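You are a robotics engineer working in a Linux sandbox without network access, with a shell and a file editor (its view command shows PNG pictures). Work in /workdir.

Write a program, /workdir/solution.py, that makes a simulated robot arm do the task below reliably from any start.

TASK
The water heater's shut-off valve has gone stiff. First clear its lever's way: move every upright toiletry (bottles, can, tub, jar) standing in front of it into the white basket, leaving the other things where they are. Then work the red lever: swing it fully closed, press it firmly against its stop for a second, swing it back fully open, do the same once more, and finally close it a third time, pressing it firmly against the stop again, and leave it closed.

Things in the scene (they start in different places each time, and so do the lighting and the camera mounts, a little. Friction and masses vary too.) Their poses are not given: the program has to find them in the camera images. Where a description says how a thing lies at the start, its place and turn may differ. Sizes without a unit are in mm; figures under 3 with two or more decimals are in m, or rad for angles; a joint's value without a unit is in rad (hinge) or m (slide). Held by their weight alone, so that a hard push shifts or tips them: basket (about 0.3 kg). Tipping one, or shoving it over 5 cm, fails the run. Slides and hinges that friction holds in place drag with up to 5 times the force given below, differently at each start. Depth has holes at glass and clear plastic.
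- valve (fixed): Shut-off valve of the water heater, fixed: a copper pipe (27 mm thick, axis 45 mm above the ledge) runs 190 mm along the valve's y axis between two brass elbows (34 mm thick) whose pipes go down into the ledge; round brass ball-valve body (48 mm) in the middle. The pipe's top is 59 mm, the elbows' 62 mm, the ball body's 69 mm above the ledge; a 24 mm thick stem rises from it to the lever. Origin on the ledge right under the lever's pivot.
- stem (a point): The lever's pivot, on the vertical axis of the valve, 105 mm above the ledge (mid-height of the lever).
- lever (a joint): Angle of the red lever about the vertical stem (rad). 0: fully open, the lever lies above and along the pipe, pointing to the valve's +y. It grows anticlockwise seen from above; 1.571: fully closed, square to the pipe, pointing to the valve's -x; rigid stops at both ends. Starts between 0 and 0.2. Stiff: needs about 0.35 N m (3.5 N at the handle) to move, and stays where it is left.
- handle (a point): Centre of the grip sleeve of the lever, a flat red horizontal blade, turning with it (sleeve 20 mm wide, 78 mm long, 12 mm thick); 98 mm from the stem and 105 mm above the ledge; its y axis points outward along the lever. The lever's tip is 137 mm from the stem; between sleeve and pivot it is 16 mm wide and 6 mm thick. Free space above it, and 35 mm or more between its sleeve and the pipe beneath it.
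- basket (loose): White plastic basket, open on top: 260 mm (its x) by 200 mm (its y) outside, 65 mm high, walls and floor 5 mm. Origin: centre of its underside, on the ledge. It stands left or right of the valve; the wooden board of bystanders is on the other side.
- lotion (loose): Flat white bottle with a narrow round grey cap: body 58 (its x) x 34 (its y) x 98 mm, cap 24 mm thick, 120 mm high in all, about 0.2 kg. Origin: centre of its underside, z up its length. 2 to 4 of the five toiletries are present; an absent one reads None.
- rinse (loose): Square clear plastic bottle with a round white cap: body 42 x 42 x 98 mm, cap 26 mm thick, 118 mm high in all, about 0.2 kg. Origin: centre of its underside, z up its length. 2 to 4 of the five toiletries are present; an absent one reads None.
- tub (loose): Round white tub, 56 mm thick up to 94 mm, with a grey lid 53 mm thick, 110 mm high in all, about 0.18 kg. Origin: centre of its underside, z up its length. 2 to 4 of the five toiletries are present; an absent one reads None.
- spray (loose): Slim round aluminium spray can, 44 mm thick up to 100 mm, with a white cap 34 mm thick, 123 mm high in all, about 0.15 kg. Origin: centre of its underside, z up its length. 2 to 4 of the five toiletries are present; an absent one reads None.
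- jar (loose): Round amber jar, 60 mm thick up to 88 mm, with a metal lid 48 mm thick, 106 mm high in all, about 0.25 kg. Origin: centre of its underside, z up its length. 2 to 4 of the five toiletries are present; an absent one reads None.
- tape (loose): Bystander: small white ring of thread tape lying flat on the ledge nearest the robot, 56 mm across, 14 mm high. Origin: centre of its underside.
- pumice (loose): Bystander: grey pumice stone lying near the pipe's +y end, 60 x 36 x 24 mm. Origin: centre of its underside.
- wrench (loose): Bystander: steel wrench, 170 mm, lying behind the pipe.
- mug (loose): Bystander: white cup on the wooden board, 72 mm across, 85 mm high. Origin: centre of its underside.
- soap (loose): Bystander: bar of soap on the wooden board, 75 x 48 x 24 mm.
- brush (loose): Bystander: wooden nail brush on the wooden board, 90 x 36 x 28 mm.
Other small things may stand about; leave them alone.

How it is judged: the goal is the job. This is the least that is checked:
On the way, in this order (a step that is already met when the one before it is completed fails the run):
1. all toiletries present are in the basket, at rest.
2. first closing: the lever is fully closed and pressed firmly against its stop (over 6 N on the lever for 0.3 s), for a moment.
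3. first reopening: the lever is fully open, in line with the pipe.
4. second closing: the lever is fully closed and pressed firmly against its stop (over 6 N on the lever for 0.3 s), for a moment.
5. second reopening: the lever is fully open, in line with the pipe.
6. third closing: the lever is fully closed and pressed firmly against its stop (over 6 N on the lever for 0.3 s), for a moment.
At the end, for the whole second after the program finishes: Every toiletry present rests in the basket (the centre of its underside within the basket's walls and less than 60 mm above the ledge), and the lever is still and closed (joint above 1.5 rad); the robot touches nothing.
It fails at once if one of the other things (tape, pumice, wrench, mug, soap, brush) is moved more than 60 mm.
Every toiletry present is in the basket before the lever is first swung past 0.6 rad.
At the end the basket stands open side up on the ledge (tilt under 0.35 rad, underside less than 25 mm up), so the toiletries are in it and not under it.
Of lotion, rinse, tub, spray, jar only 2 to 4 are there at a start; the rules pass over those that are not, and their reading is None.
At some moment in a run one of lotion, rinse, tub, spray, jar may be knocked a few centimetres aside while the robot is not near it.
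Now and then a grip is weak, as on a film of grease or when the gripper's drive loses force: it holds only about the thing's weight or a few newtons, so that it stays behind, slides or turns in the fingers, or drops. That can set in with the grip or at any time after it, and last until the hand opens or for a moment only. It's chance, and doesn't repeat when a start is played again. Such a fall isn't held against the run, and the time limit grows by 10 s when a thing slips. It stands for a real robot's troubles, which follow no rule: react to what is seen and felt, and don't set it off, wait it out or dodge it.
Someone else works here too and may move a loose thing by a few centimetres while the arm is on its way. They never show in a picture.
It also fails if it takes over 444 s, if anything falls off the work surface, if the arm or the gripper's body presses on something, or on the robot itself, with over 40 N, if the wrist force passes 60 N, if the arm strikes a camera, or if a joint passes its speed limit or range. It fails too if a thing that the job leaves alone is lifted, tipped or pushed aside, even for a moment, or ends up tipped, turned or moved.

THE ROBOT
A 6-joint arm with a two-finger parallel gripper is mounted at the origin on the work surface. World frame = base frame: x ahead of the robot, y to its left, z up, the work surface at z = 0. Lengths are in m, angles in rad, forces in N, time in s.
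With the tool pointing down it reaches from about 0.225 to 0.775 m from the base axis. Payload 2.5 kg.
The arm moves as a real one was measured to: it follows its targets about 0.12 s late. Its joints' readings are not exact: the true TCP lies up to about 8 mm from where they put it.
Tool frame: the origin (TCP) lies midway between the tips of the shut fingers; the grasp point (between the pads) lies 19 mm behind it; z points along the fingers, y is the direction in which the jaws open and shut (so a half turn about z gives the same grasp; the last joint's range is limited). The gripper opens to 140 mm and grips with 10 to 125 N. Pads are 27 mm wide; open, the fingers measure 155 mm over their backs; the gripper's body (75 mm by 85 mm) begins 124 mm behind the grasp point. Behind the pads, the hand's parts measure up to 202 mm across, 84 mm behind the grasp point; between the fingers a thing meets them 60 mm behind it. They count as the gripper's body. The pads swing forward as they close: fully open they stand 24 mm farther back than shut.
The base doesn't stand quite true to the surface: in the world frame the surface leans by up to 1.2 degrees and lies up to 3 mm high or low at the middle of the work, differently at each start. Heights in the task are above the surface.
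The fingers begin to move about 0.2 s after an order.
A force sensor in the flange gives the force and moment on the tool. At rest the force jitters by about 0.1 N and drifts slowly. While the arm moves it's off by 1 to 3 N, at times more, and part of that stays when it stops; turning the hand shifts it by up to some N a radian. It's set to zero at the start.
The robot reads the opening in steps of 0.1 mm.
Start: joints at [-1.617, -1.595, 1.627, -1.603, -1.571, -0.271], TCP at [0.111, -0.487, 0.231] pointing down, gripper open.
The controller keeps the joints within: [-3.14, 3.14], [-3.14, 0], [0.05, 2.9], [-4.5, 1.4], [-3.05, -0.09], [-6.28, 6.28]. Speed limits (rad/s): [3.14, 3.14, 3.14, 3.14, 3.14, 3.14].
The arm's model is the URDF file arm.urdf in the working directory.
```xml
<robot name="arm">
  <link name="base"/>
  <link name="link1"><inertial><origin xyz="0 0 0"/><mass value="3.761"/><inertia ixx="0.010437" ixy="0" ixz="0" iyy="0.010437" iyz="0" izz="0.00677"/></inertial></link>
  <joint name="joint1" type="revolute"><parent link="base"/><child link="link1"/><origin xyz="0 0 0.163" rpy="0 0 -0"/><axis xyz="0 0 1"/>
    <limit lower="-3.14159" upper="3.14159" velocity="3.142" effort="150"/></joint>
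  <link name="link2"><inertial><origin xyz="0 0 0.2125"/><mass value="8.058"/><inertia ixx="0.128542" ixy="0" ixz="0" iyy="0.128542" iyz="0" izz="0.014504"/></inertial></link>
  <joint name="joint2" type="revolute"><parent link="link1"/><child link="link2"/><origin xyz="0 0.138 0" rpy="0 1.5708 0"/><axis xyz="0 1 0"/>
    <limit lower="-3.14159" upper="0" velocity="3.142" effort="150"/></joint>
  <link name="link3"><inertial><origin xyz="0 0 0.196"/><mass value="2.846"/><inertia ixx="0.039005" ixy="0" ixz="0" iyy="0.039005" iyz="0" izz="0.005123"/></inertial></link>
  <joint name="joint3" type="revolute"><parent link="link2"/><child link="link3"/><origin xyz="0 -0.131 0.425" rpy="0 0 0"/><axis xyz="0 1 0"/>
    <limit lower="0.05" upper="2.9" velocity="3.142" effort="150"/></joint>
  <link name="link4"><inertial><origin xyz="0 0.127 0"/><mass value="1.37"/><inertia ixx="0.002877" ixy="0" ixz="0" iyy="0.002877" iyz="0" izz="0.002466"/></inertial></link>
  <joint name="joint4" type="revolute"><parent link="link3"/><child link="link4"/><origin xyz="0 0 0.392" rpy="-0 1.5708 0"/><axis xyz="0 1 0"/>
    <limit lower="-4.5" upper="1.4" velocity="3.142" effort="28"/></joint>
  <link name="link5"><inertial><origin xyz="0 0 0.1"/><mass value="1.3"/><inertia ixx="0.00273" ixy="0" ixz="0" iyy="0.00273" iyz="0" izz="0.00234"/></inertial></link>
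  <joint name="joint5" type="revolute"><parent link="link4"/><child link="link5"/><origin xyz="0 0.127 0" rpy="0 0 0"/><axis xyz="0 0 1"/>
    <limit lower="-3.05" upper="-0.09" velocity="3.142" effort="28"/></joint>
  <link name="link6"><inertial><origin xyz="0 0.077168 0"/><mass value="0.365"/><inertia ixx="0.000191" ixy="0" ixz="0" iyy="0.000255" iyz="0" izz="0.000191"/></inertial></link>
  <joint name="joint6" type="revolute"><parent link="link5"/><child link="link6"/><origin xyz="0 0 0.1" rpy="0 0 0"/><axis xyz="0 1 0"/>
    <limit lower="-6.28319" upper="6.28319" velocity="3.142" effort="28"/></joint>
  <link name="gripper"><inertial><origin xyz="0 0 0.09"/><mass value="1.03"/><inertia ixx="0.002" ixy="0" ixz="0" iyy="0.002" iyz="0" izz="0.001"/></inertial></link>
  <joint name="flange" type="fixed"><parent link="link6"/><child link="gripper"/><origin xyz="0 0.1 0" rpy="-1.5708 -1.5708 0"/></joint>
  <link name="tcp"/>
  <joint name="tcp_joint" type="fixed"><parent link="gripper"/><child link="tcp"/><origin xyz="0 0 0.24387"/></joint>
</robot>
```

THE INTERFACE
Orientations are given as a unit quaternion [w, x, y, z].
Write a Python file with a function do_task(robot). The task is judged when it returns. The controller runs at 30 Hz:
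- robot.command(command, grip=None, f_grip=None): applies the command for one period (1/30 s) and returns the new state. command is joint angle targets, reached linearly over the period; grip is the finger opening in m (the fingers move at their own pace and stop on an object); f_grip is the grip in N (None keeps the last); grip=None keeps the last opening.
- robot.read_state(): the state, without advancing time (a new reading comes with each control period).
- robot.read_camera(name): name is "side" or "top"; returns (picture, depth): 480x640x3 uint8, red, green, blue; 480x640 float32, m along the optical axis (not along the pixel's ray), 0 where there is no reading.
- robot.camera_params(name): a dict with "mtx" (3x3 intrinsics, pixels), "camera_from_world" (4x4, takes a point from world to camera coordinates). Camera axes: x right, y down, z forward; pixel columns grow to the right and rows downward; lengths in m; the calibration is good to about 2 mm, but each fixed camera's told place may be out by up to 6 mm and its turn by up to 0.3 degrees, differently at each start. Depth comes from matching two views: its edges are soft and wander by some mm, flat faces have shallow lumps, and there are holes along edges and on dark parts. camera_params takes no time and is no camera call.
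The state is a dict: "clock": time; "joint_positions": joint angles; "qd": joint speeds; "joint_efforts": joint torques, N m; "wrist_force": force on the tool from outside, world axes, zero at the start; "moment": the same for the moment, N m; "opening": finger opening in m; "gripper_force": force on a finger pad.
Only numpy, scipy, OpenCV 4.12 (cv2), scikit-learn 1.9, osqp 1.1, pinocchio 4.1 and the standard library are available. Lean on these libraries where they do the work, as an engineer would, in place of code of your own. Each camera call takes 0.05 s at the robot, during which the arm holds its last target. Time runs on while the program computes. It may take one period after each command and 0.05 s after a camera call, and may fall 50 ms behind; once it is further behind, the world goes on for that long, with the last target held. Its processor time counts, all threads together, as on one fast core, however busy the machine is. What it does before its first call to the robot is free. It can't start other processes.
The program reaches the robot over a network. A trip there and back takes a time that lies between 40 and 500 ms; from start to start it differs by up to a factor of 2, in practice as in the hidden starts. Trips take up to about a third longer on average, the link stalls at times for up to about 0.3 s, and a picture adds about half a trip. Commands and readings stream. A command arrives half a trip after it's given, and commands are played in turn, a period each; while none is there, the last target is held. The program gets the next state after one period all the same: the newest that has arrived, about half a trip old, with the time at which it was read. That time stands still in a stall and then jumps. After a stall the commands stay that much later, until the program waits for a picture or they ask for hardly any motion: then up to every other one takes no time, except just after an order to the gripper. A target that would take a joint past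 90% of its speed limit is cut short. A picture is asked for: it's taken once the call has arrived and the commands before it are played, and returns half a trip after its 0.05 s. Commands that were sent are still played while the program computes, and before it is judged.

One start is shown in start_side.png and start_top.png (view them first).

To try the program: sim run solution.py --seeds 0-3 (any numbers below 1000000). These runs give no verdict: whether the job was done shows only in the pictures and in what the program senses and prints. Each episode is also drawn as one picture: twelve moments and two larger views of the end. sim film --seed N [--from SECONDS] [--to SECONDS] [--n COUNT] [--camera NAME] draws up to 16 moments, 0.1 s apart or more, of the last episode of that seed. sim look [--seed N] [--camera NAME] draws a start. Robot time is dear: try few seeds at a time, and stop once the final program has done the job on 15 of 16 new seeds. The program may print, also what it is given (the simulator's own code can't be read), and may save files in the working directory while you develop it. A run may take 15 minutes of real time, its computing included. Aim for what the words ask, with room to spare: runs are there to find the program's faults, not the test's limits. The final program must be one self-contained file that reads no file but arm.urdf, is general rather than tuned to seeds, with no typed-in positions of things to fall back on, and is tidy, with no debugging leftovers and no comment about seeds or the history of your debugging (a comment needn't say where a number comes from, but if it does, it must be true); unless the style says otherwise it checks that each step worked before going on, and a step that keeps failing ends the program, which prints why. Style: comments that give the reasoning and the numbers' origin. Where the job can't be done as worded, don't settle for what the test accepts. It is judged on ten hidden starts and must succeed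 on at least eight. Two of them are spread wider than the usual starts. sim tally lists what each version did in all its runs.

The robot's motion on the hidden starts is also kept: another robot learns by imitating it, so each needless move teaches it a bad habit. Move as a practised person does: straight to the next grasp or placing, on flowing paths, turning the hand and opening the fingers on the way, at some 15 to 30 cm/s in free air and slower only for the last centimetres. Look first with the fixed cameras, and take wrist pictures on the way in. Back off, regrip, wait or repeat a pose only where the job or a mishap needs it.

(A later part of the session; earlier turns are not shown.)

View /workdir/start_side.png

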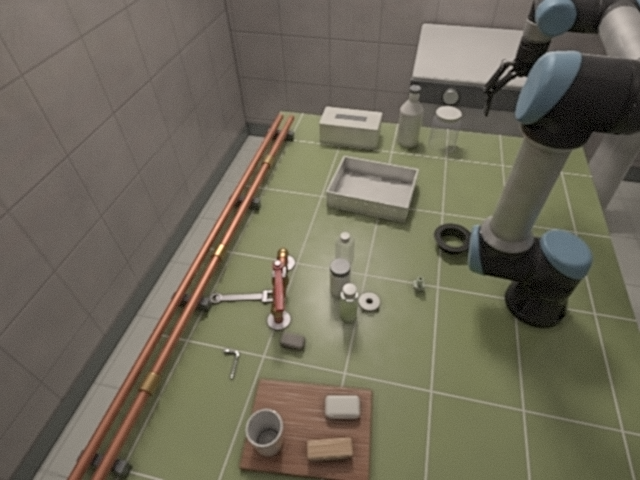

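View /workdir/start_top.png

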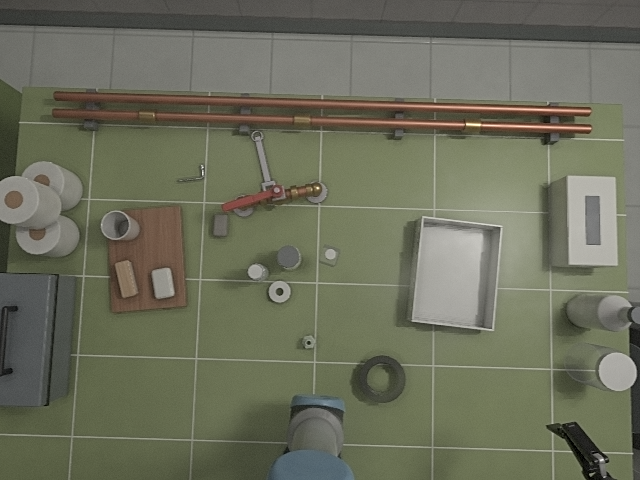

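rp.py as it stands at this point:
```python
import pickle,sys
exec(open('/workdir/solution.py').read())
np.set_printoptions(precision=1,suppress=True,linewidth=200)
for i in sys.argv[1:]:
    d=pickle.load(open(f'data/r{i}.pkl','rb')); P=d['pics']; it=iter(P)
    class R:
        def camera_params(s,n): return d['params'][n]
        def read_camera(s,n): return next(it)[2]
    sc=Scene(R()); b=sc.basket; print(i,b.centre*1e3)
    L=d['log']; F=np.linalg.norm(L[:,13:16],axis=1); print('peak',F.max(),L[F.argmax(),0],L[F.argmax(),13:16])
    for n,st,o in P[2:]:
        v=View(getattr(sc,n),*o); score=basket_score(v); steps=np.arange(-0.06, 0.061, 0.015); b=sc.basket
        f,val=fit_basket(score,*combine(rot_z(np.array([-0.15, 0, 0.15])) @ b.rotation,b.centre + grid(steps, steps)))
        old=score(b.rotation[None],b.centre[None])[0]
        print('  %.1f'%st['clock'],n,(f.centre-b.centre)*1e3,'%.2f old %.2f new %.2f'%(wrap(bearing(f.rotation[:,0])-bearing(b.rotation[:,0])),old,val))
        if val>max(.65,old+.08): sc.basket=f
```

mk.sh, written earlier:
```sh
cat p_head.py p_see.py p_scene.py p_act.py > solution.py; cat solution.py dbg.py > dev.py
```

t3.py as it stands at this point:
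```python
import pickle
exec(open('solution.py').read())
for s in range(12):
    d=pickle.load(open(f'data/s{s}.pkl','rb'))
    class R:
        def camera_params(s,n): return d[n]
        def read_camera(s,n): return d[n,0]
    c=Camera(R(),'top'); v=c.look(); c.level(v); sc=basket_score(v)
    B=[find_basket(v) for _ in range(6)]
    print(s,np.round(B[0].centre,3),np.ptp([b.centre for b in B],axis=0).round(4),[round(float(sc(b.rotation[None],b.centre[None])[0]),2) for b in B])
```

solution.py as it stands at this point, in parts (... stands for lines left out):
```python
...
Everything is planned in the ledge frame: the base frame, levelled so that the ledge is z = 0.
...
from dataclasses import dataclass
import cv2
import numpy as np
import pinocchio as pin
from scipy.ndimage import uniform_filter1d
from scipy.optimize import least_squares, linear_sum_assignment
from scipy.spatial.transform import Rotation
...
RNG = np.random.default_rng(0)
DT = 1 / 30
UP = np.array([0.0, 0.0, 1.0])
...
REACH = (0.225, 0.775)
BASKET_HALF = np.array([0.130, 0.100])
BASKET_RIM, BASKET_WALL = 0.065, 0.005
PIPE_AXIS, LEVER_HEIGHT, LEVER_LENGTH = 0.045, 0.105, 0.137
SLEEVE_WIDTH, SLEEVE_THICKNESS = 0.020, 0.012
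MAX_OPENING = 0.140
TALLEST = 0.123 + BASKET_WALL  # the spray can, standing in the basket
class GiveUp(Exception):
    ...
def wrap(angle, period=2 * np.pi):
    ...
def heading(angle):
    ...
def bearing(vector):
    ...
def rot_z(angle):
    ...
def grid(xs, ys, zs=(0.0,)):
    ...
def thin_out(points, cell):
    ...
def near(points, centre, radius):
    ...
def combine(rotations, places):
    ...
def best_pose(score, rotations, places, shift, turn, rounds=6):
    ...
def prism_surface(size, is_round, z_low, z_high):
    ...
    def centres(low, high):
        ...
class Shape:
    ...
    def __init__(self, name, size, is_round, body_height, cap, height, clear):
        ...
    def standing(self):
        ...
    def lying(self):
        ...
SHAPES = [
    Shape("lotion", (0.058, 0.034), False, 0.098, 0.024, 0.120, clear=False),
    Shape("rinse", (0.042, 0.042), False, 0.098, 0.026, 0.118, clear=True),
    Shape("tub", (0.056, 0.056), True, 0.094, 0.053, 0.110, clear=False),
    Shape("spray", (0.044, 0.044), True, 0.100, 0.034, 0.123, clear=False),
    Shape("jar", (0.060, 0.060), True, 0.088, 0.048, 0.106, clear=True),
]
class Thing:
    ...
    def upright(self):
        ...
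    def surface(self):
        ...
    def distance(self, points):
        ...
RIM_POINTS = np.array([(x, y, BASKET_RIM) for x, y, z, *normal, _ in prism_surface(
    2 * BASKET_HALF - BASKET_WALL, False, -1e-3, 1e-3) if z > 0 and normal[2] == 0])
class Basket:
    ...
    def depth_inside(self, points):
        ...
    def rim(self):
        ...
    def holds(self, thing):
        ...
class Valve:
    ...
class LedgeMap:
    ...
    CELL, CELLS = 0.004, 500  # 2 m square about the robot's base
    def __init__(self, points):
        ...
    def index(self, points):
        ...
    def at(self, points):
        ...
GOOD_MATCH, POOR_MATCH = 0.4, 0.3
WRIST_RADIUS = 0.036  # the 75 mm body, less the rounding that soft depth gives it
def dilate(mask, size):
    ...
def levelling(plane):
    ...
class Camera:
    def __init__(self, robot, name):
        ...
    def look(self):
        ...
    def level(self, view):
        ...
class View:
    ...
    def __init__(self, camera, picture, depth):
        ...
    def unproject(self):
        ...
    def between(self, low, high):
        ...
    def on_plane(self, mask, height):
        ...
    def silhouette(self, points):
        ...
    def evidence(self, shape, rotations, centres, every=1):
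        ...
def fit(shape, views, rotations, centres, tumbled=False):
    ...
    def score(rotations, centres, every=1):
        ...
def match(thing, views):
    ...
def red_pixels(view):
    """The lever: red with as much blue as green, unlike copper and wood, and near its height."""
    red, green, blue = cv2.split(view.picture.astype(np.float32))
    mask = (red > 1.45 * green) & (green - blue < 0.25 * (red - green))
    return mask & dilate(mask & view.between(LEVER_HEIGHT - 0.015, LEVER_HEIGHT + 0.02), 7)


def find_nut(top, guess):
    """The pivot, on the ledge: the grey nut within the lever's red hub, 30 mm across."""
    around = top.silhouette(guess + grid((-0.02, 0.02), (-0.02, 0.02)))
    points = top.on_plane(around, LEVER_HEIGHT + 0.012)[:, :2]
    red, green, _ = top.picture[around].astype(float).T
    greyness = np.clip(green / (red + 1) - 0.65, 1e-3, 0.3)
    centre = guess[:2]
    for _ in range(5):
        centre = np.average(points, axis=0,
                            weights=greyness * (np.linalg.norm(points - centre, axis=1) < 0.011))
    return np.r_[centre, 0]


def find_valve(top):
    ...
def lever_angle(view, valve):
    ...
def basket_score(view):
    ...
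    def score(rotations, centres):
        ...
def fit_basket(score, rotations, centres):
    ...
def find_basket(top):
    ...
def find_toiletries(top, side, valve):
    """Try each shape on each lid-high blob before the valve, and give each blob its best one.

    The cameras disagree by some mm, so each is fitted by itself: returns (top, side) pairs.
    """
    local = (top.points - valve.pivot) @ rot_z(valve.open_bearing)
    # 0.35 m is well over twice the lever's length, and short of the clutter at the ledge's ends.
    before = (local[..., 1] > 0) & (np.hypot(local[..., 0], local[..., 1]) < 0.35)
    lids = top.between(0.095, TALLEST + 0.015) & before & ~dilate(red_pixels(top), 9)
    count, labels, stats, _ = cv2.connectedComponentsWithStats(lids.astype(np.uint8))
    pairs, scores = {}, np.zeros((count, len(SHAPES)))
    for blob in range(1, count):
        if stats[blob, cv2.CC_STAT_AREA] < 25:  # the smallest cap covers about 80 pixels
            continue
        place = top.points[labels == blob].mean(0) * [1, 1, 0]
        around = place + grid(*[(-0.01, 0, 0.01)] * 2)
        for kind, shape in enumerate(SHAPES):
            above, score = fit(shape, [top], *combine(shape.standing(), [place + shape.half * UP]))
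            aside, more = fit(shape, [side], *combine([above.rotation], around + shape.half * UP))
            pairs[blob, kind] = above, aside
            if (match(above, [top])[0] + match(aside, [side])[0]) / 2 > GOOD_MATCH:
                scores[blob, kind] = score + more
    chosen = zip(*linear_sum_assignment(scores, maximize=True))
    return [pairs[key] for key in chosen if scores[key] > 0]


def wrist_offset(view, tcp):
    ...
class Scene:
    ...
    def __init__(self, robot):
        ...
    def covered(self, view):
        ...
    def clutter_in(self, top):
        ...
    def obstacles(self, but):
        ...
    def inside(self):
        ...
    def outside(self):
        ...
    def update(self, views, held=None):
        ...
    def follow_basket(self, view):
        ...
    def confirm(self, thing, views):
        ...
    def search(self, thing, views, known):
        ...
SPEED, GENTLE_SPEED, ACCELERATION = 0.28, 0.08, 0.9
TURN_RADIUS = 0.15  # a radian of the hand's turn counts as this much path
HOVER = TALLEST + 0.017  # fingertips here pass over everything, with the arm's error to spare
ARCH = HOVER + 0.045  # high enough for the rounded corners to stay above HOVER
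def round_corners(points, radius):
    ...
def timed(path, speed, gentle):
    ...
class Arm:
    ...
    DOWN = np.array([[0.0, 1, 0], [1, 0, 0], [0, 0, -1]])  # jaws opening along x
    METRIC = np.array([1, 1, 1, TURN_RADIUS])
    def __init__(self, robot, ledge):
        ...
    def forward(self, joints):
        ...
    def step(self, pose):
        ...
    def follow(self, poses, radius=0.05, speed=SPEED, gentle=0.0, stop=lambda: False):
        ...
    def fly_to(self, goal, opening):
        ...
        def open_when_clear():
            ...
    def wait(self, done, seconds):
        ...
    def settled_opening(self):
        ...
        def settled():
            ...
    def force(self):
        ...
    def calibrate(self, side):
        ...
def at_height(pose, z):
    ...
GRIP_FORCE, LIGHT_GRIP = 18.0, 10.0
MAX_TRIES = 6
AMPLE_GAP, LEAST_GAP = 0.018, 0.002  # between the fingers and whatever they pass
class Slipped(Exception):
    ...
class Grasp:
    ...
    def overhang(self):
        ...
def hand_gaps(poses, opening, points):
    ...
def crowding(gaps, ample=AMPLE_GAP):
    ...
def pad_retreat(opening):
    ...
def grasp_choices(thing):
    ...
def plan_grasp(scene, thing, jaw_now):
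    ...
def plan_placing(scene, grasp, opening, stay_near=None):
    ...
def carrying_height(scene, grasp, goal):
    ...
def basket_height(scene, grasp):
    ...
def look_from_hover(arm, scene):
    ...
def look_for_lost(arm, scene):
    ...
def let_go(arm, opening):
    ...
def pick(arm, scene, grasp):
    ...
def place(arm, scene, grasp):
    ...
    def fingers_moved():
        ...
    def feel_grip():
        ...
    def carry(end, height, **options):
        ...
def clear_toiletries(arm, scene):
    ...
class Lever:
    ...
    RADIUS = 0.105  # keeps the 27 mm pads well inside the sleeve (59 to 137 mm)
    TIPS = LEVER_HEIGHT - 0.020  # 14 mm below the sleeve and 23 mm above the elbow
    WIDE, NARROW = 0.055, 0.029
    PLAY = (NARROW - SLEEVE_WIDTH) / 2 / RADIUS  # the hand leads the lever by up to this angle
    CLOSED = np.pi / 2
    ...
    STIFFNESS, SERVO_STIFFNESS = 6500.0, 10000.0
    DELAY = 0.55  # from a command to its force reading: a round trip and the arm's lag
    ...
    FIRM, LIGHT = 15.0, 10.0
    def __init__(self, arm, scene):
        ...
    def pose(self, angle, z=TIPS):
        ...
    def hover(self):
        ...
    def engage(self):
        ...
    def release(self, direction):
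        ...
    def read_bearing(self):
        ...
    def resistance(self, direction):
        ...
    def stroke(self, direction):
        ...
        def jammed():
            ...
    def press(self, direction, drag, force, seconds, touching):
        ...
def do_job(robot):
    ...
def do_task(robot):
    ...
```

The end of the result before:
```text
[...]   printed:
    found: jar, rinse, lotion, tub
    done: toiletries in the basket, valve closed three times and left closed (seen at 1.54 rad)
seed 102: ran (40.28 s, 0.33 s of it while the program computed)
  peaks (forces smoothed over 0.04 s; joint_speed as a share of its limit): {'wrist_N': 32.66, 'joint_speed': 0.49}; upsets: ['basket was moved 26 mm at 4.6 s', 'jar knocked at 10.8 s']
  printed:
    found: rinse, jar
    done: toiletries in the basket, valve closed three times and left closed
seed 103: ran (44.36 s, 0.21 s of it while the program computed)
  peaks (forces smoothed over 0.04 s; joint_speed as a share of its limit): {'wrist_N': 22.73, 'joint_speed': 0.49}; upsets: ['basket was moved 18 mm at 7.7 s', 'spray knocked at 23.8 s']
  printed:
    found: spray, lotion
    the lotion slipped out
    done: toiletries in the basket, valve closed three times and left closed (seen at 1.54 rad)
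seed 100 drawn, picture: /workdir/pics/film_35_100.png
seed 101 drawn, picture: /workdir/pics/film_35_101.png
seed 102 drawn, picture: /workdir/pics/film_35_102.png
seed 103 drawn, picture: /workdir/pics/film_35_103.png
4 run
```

```bash
cd /workdir; cat > ends.py <<'E'
import sys,glob,cv2,numpy as np,os
ims=[]
for s in sys.argv[1:]:
    f=max(glob.glob(f'pics/film_*_{s}.png'),key=os.path.getmtime); I=cv2.imread(f)[675:]; I=np.hstack([I[60:380,40:560],I[90:450,740:1140][20:340]]); cv2.putText(I,s,(5,25),0,.9,(0,255,255),2); ims.append(I)
cv2.imwrite('v.png',np.vstack([np.hstack(ims[i:i+2]) for i in range(0,len(ims),2)]))
E
sim run solution.py --seeds 104-107; python ends.py $(seq 100 107)
```

View /workdir/v.png

```text
seed 104: ran (54.33 s, 0.24 s of it while the program computed)
  peaks (forces smoothed over 0.04 s; joint_speed as a share of its limit): {'wrist_N': 33.63, 'joint_speed': 0.5}; upsets: ['rinse knocked at 29.1 s']
  printed:
    found: jar, rinse, spray
    done: toiletries in the basket, valve closed three times and left closed (seen at 1.54 rad)
seed 105: ran (52.78 s, 0.21 s of it while the program computed)
  peaks (forces smoothed over 0.04 s; joint_speed as a share of its limit): {'wrist_N': 32.55, 'joint_speed': 0.51}; upsets: ['basket was moved 29 mm at 7.7 s', 'tub knocked at 29.8 s']
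  printed:
    found: tub, lotion, spray
    done: toiletries in the basket, valve closed three times and left closed (seen at 1.57 rad)
seed 106: ran (64.48 s, 0.25 s of it while the program computed)
  peaks (forces smoothed over 0.04 s; joint_speed as a share of its limit): {'wrist_N': 32.97, 'joint_speed': 0.49}; upsets: ['rinse knocked at 45.1 s']
  printed:
    found: lotion, spray, tub, rinse
    done: toiletries in the basket, valve closed three times and left closed (seen at 1.57 rad)
seed 107: ran (61.45 s, 0.44 s of it while the program computed)
  peaks (forces smoothed over 0.04 s; joint_speed as a share of its limit): {'wrist_N': 23.94, 'joint_speed': 0.49}; upsets: ['rinse knocked at 51.3 s']
  printed:
    found: jar, lotion, tub, rinse
    done: toiletries in the basket, valve closed three times and left closed (seen at 1.57 rad)
seed 104 drawn, picture: /workdir/pics/film_39_104.png
seed 105 drawn, picture: /workdir/pics/film_39_105.png
seed 106 drawn, picture: /workdir/pics/film_39_106.png
seed 107 drawn, picture: /workdir/pics/film_39_107.png
4 run
```

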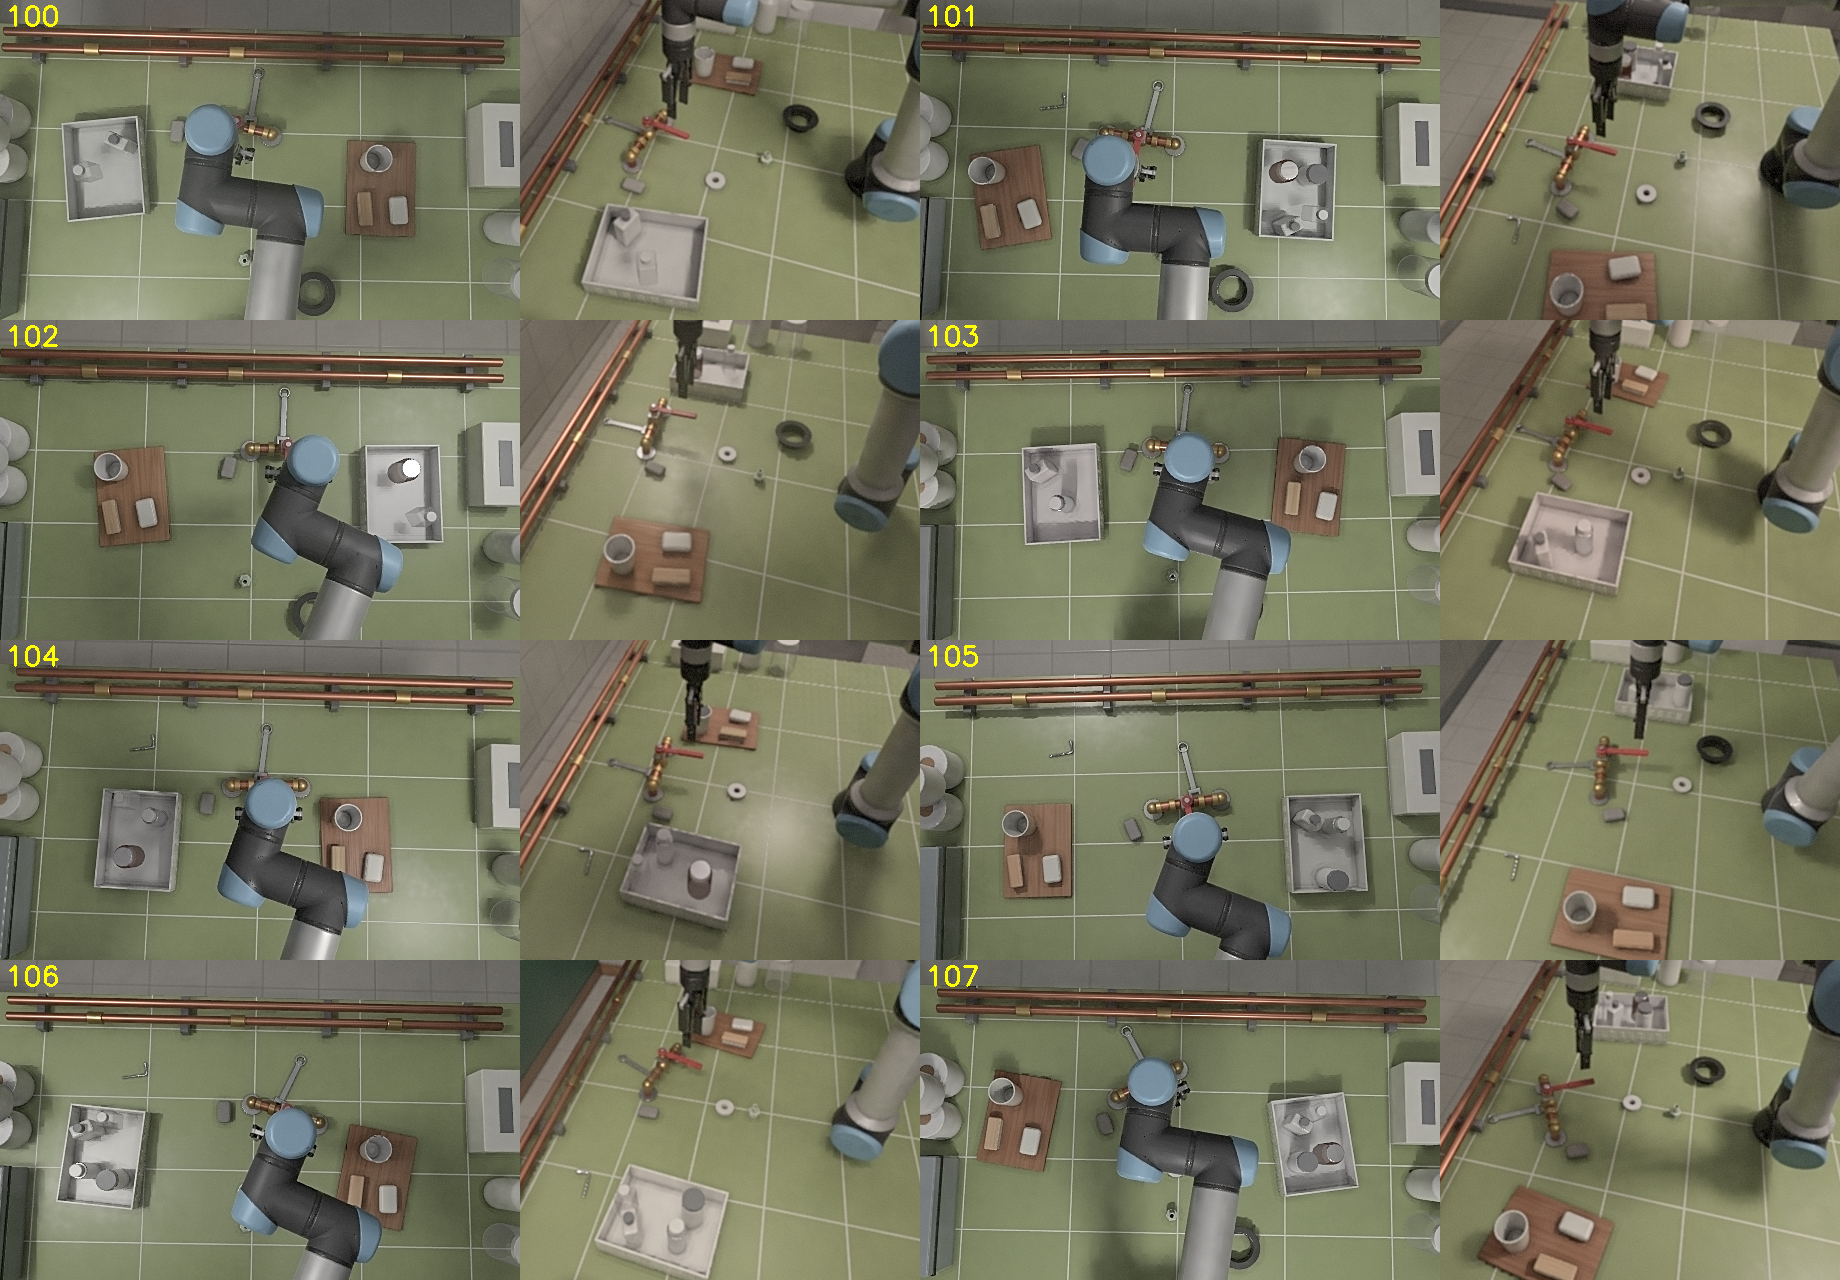

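```bash
cd /workdir; mkdir -p looks; for s in 102 $(seq 200 259); do f=$(sim look --seed $s --camera top | awk '{print $2}'); mv $f looks/t$s.png; done; f=$(sim look --seed 102 --camera side | awk '{print $2}'); mv $f looks/s102.png; cat > t8.py <<'E'
import cv2,numpy as np,glob
rows=[]
for f in sorted(glob.glob('looks/t*.png')):
    I=cv2.imread(f)[150:270,170:420]; b,g,r=cv2.split(I.astype('f4'))
    m=(r>1.45*g)&(g-b<.25*(r-g)); m2=(r-g>25)&(g-b<.25*(r-g))
    n,L,st,_=cv2.connectedComponentsWithStats(m2.astype('u1')); k=1+st[1:,4].argmax(); M=cv2.erode((L==k).astype('u1'),np.ones((3,3)))>0
    rows.append((float(np.median(r[M]/g[M])),f,int((m&(L==k)).sum()),int((L==k).sum()),np.median(I[M],0)[::-1],I,m))
rows.sort(key=lambda x:x[0])
for r in rows[:8]+rows[-2:]: print(r[:5])
ims=[]
for r in rows[:6]:
    J=r[5].copy(); J[r[6]]=(255,0,255); ims.append(cv2.resize(np.hstack([r[5],J]),None,fx=2,fy=2))
cv2.imwrite('v.png',np.vstack(ims))
I=cv2.imread('looks/s102.png'); b,g,r=cv2.split(I.astype('f4')); m2=(r-g>25)&(g-b<.25*(r-g)); m2[:200]=0;m2[330:]=0; m2[:,:240]=0; print(m2.sum(),np.median(I[m2],0)[::-1])
E
python t8.py
```

View /workdir/v.png

```text
(1.6216373443603516, 'looks/t222.png', 357, 436, array([146. ,  89.5,  84.5]))
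(1.6333333253860474, 'looks/t213.png', 366, 430, array([146.,  89.,  84.]))
(1.6373625993728638, 'looks/t209.png', 357, 418, array([148.,  90.,  85.]))
(1.6470588445663452, 'looks/t102.png', 344, 387, array([135.,  81.,  77.]))
(1.670454502105713, 'looks/t224.png', 359, 416, array([142.,  85.,  80.]))
(1.702380895614624, 'looks/t220.png', 396, 446, array([138.,  80.,  75.]))
(1.712499976158142, 'looks/t245.png', 355, 404, array([136.,  79.,  74.]))
(1.7154762744903564, 'looks/t214.png', 402, 447, array([143.,  82.,  77.]))
(2.0215277671813965, 'looks/t252.png', 469, 500, array([137.,  67.,  65.]))
(2.08695650100708, 'looks/t241.png', 489, 518, array([139.,  67.,  64.]))
100 [174.  126.5 117.5]
```

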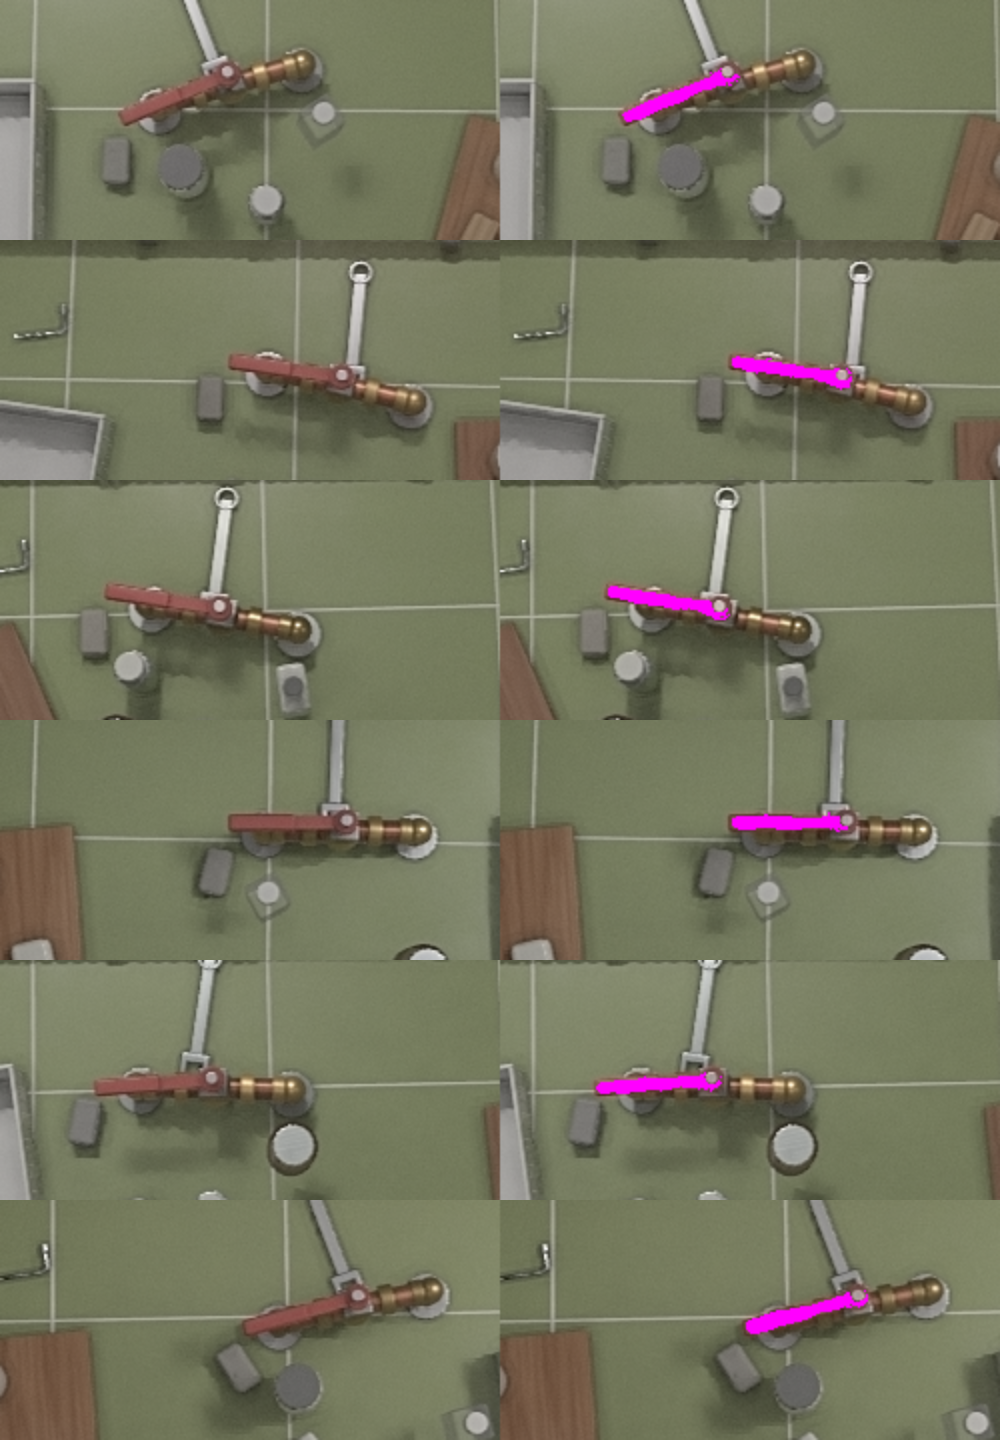

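```bash
cd /workdir; cp solution.py prev.py; python - <<'E'
s=open('solution.py').read()
def rep(a,b):
    global s
    assert s.count(a)==1,a
    s=s.replace(a,b)
rep('''    mask = (red > 1.45 * green) & (green - blue < 0.25 * (red - green))
''','''    # Its red is up to twice its green, but only about 1.35 times where it mirrors a lamp.
    mask = (red > 1.25 * green) & (green - blue < 0.28 * (red - green))
''')
rep('''    greyness = np.clip(green / (red + 1) - 0.65, 1e-3, 0.3)
''','''    ratio = green / (red + 1)
    greyness = np.clip(ratio - np.percentile(ratio, 15) - 0.1, 1e-3, 0.3)  # against the hub's red
''')
rep('''    before = (local[..., 1] > 0) & (np.hypot(local[..., 0], local[..., 1]) < 0.35)
''','''    radius = np.hypot(local[..., 0], local[..., 1])
    before = (local[..., 1] > 0) & (radius > 0.03) & (radius < 0.35)
''')
rep("    # 0.35 m is well over twice the lever's length, and short of the clutter at the ledge's ends.\n","    # From outside the hub to well over twice the lever's length, short of the ledge's clutter.\n")
open('solution.py','w').write(s)
E
cat > t9.py <<'E'
import pickle,glob,numpy as np
A={};B={}; exec(open('prev.py').read(),A); exec(open('solution.py').read(),B)
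for s in range(12):
    d=pickle.load(open(f'data/s{s}.pkl','rb'))
    def mk(glare):
        class R:
            def camera_params(s,n): return d[n]
            def read_camera(s,n):
                I,D=d[n,0]; return (np.clip((I/255.)**2.2+glare,0,1)**(1/2.2)*255).astype('u1'),D
        return R()
    a=A['Scene'](mk(0)); o=[]
    for g in (0,.06,.1):
        try:
            b=B['Scene'](mk(g)); o.append((np.round((b.valve.pivot-a.valve.pivot)[:2]*1e3,1).tolist(),round(float(b.valve.open_bearing-a.valve.open_bearing),3),round(float(b.valve.angle),2),len(b.things)==len(a.things)))
        except Exception as e: o.append(str(e))
    print(s,o)
E
python t9.py
```

```text
0 [([-0.3, 0.0], 0.004, 0.06, True), ([-0.2, -0.5], -0.0, 0.07, True), ([0.2, -0.9], -0.01, 0.08, True)]
1 [([-0.2, -0.2], 0.004, 0.03, True), ([3.0, -1.2], -0.063, 0.15, True), ([11.5, -3.4], -0.191, 0.38, True)]
2 [([-0.1, 0.2], 0.002, 0.08, True), ([-1.0, -1.0], 0.02, 0.05, True), ([-4.0, -3.4], 0.049, -0.03, True)]
3 [([-0.2, 0.1], 0.003, 0.09, True), ([-1.1, -0.8], 0.073, -0.01, True), ([-0.1, -4.8], 0.098, -0.05, True)]
4 [([-0.6, 0.6], 0.011, 0.13, True), ([0.4, 0.7], -0.022, 0.19, True), ([2.2, 0.6], -0.059, 0.25, True)]
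5 [([-0.1, -0.0], 0.001, 0.1, True), ([0.1, -1.1], -0.004, 0.1, True), ([-2.1, -4.2], 0.042, 0.02, True)]
6 [([-1.1, -0.2], 0.018, 0.12, True), ([0.5, -0.2], -0.031, 0.19, True), ([-1.0, -0.7], -0.023, 0.16, True)]
7 [([-0.1, 0.1], 0.001, 0.08, True), ([-1.0, -0.2], 0.055, 0.01, True), ([-2.0, -0.9], 0.089, -0.04, True)]
8 [([-0.1, 0.3], 0.002, 0.11, True), ([0.2, 0.4], -0.011, 0.13, True), ([0.2, 0.7], -0.007, 0.13, True)]
9 [([-0.2, 0.0], 0.004, 0.12, True), ([-0.0, -0.7], 0.005, 0.12, True), ([-0.5, -3.8], 0.017, 0.09, True)]
10 [([-0.5, 0.3], 0.009, 0.01, True), ([-0.2, 0.3], -0.009, 0.04, True), ([-2.5, -1.4], 0.006, 0.0, True)]
11 [([-0.2, -0.0], 0.002, 0.17, True), ([0.2, 0.1], -0.019, 0.21, True), ([0.4, 0.2], -0.028, 0.22, True)]
```

```bash
cd /workdir; sim run solution.py --seeds 300-303 | grep -v drawn; sim run solution.py --seeds 304-307 | grep -v drawn; python ends.py $(seq 300 307)
```

View /workdir/v.png

```text
seed 300: stopped at 41.25 s: the force at the wrist passed 60 N (41.25 s, 0.42 s of it while the program computed)
  peaks (forces smoothed over 0.04 s; joint_speed as a share of its limit): {'wrist_N': 60.66, 'joint_speed': 0.47}; upsets: ['basket was moved 15 mm at 8.2 s']
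  printed:
    found: lotion, tub, spray
seed 301: ran (52.77 s, 0.44 s of it while the program computed)
  peaks (forces smoothed over 0.04 s; joint_speed as a share of its limit): {'wrist_N': 23.32, 'joint_speed': 0.5}; upsets: ['basket was moved 23 mm at 2.8 s']
  printed:
    found: spray, rinse, tub
    the tub slipped out
    done: toiletries in the basket, valve closed three times and left closed (seen at 1.57 rad)
seed 302: ran (44.57 s, 0.36 s of it while the program computed)
  peaks (forces smoothed over 0.04 s; joint_speed as a share of its limit): {'wrist_N': 49.21, 'joint_speed': 0.5}; upsets: ['basket was moved 35 mm at 9.2 s']
  printed:
    found: jar, spray
    done: toiletries in the basket, valve closed three times and left closed (seen at 1.53 rad)
seed 303: ran (52.78 s, 0.44 s of it while the program computed)
  peaks (forces smoothed over 0.04 s; joint_speed as a share of its limit): {'wrist_N': 27.22, 'joint_speed': 0.49}
  printed:
    found: rinse, lotion, jar
    done: toiletries in the basket, valve closed three times and left closed (seen at 1.57 rad)
4 run
seed 304: ran (62.85 s, 0.26 s of it while the program computed)
  peaks (forces smoothed over 0.04 s; joint_speed as a share of its limit): {'wrist_N': 29.67, 'joint_speed': 0.51}
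  printed:
    found: jar, tub, spray, lotion
    done: toiletries in the basket, valve closed three times and left closed (seen at 1.58 rad)
seed 305: ran (60.85 s, 0.26 s of it while the program computed)
  peaks (forces smoothed over 0.04 s; joint_speed as a share of its limit): {'wrist_N': 26.39, 'joint_speed': 0.5}; upsets: ['basket was moved 32 mm at 2.6 s', 'rinse knocked at 18.1 s']
  printed:
    found: jar, tub, rinse, lotion
    done: toiletries in the basket, valve closed three times and left closed (seen at 1.53 rad)
seed 306: ran (49.95 s, 0.44 s of it while the program computed)
  peaks (forces smoothed over 0.04 s; joint_speed as a share of its limit): {'wrist_N': 30.4, 'joint_speed': 0.49}; upsets: ['basket was moved 31 mm at 2.7 s']
  printed:
    found: rinse, lotion, jar
    done: toiletries in the basket, valve closed three times and left closed (seen at 1.57 rad)
seed 307: ran (66.17 s, 0.25 s of it while the program computed)
  peaks (forces smoothed over 0.04 s; joint_speed as a share of its limit): {'wrist_N': 31.11, 'joint_speed': 0.49}
  printed:
    found: tub, spray, lotion, rinse
    done: toiletries in the basket, valve closed three times and left closed
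4 run
```

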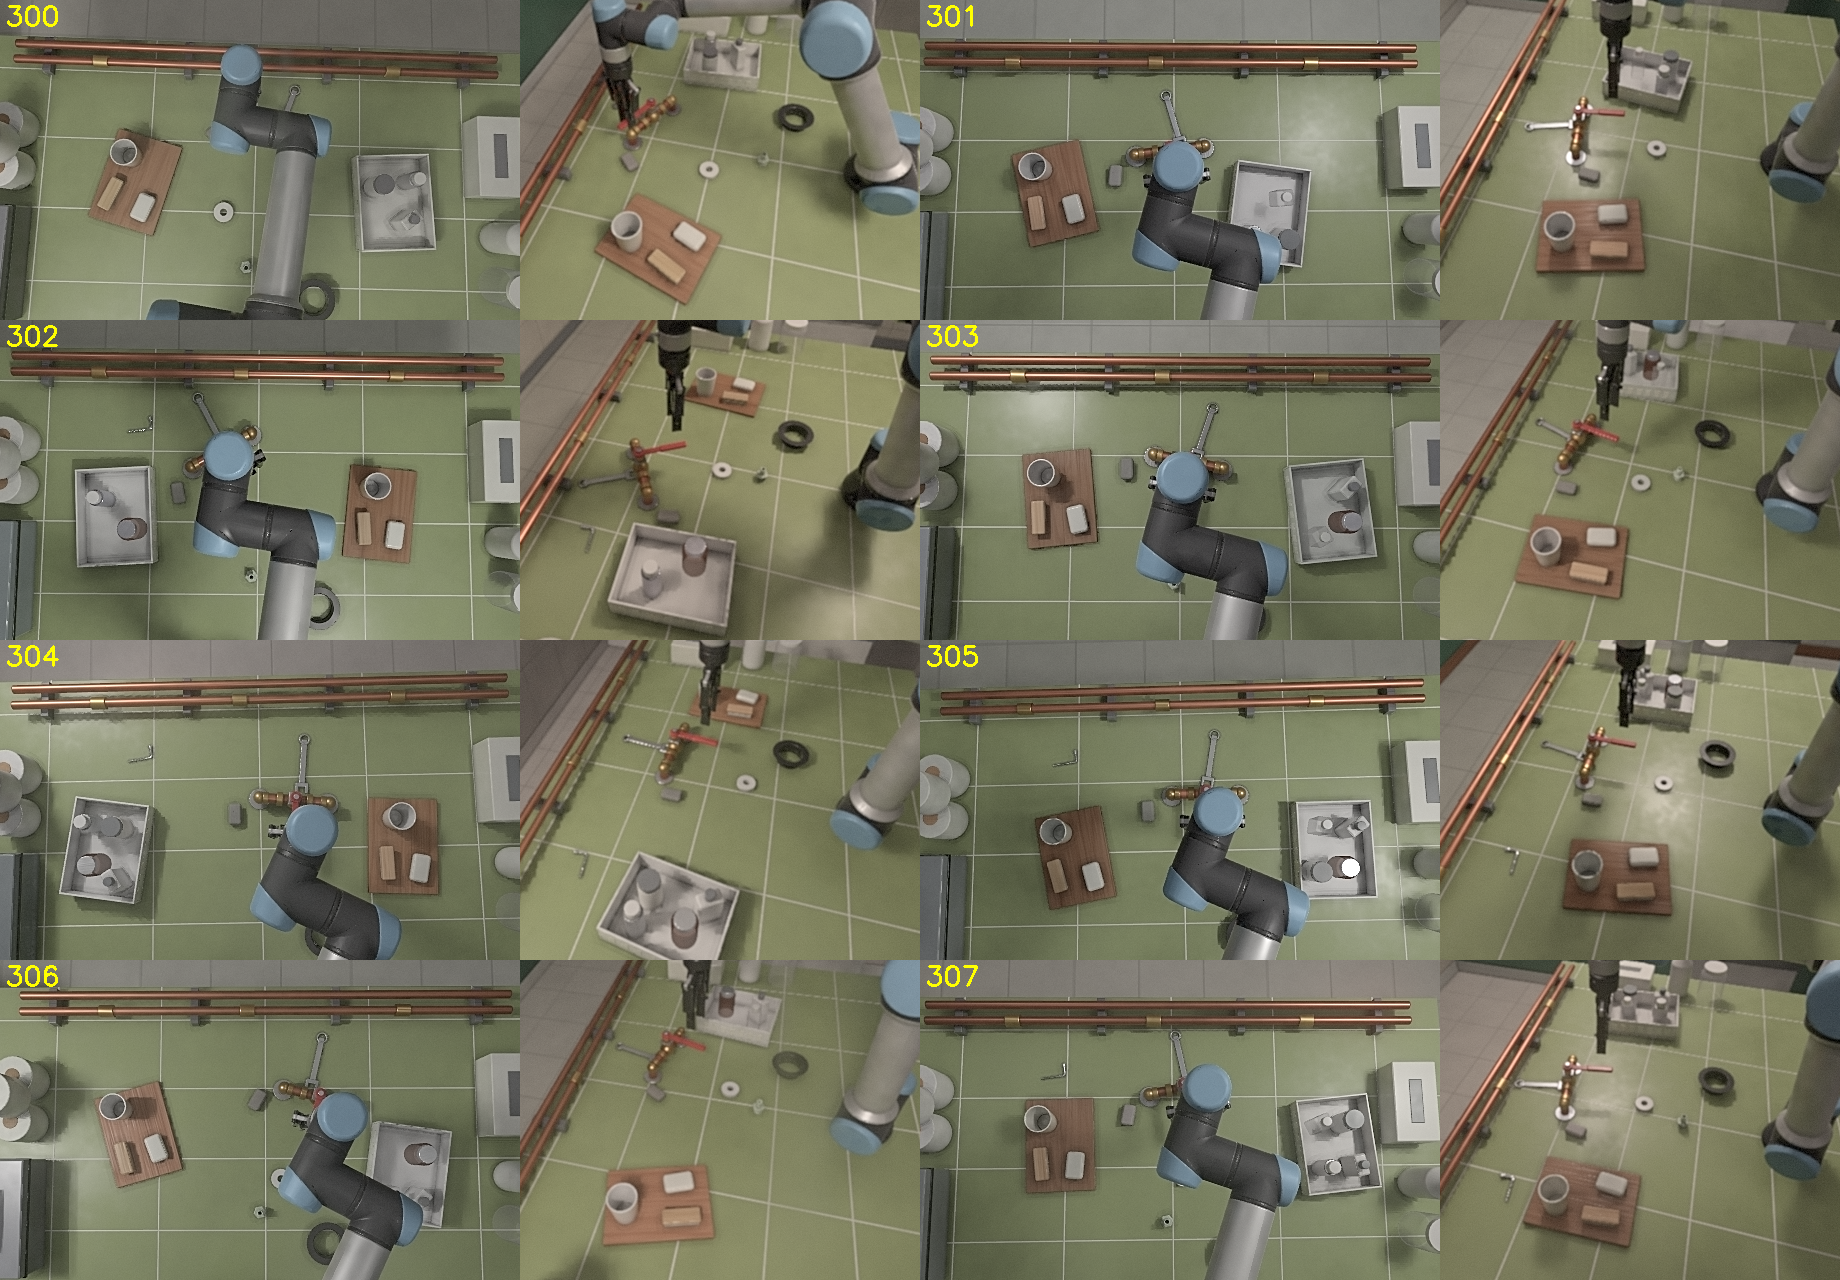

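```bash
cd /workdir; echo 'cat solution.py dbg.py > dev.py' > mk.sh; sh mk.sh; sim run dev.py --seeds 300,302 | tee o.txt | grep -v -e pick -e plan_; for i in $(grep ID o.txt | awk '{print $2}'); do python rp.py $i | grep peak; done
```

```text
seed 300: stopped at 39.93 s: the force at the wrist passed 60 N (39.93 s, 0.28 s of it while the program computed)
  peaks (forces smoothed over 0.04 s; joint_speed as a share of its limit): {'wrist_N': 64.48, 'joint_speed': 0.47}; upsets: ['basket was moved 15 mm at 8.1 s']
  printed:
    found: lotion, tub, spray
    4.5 wrist_offset [ 0 -3] (10ms)
    9.1 basket moved side [-15  -4   0]
    13.4 wrist_offset [0 0] (8ms)
    23.1 wrist_offset [0 1] (7ms)
    33.0 wrist_offset [0 0] (11ms)
    33.0 lever_angle (0.309, 0.373) (9ms)
    38.1 press (True, 1, 'drag 13.6 felt 14.6 pad 24.4', 'angle 1.625') (137ms)
    ID 269828
seed 302: ran (44.6 s, 0.23 s of it while the program computed)
  peaks (forces smoothed over 0.04 s; joint_speed as a share of its limit): {'wrist_N': 33.27, 'joint_speed': 0.5}; upsets: ['basket was moved 35 mm at 9.1 s']
  printed:
    found: jar, spray
    5.2 wrist_offset [3 1] (12ms)
    10.2 basket moved side [-35  12   0]
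    15.1 wrist_offset [-1 -1] (8ms)
    24.9 wrist_offset [ 2 -1] (4ms)
    24.9 lever_angle (0.141, 0.186) (5ms)
    29.5 press (True, 1, 'drag 7.6 felt 16.0 pad 21.7', 'angle 1.609') (104ms)
    32.6 press (True, -1, 'drag 5.5 felt 12.1 pad 16.7', 'angle -0.030') (61ms)
    36.0 press (True, 1, 'drag 7.5 felt 14.5 pad 19.9', 'angle 1.608') (70ms)
    38.3 press (True, -1, 'drag 6.1 felt 8.4 pad 14.0', 'angle -0.017') (30ms)
    41.6 press (True, 1, 'drag 7.3 felt 14.6 pad 19.5', 'angle 1.608') (60ms)
    43.1 lever_angle (1.54, 0.186) (8ms)
    done: toiletries in the basket, valve closed three times and left closed (seen at 1.54 rad)
    ID 91008
seed 300 drawn, picture: /workdir/pics/film_49_300.png
seed 302 drawn, picture: /workdir/pics/film_49_302.png
2 run
peak 34.15688274903017 38.1167 [30.7 13.3 -6.6]
peak 34.10906708212913 32.9833 [-27.1 -17.   11.8]
```

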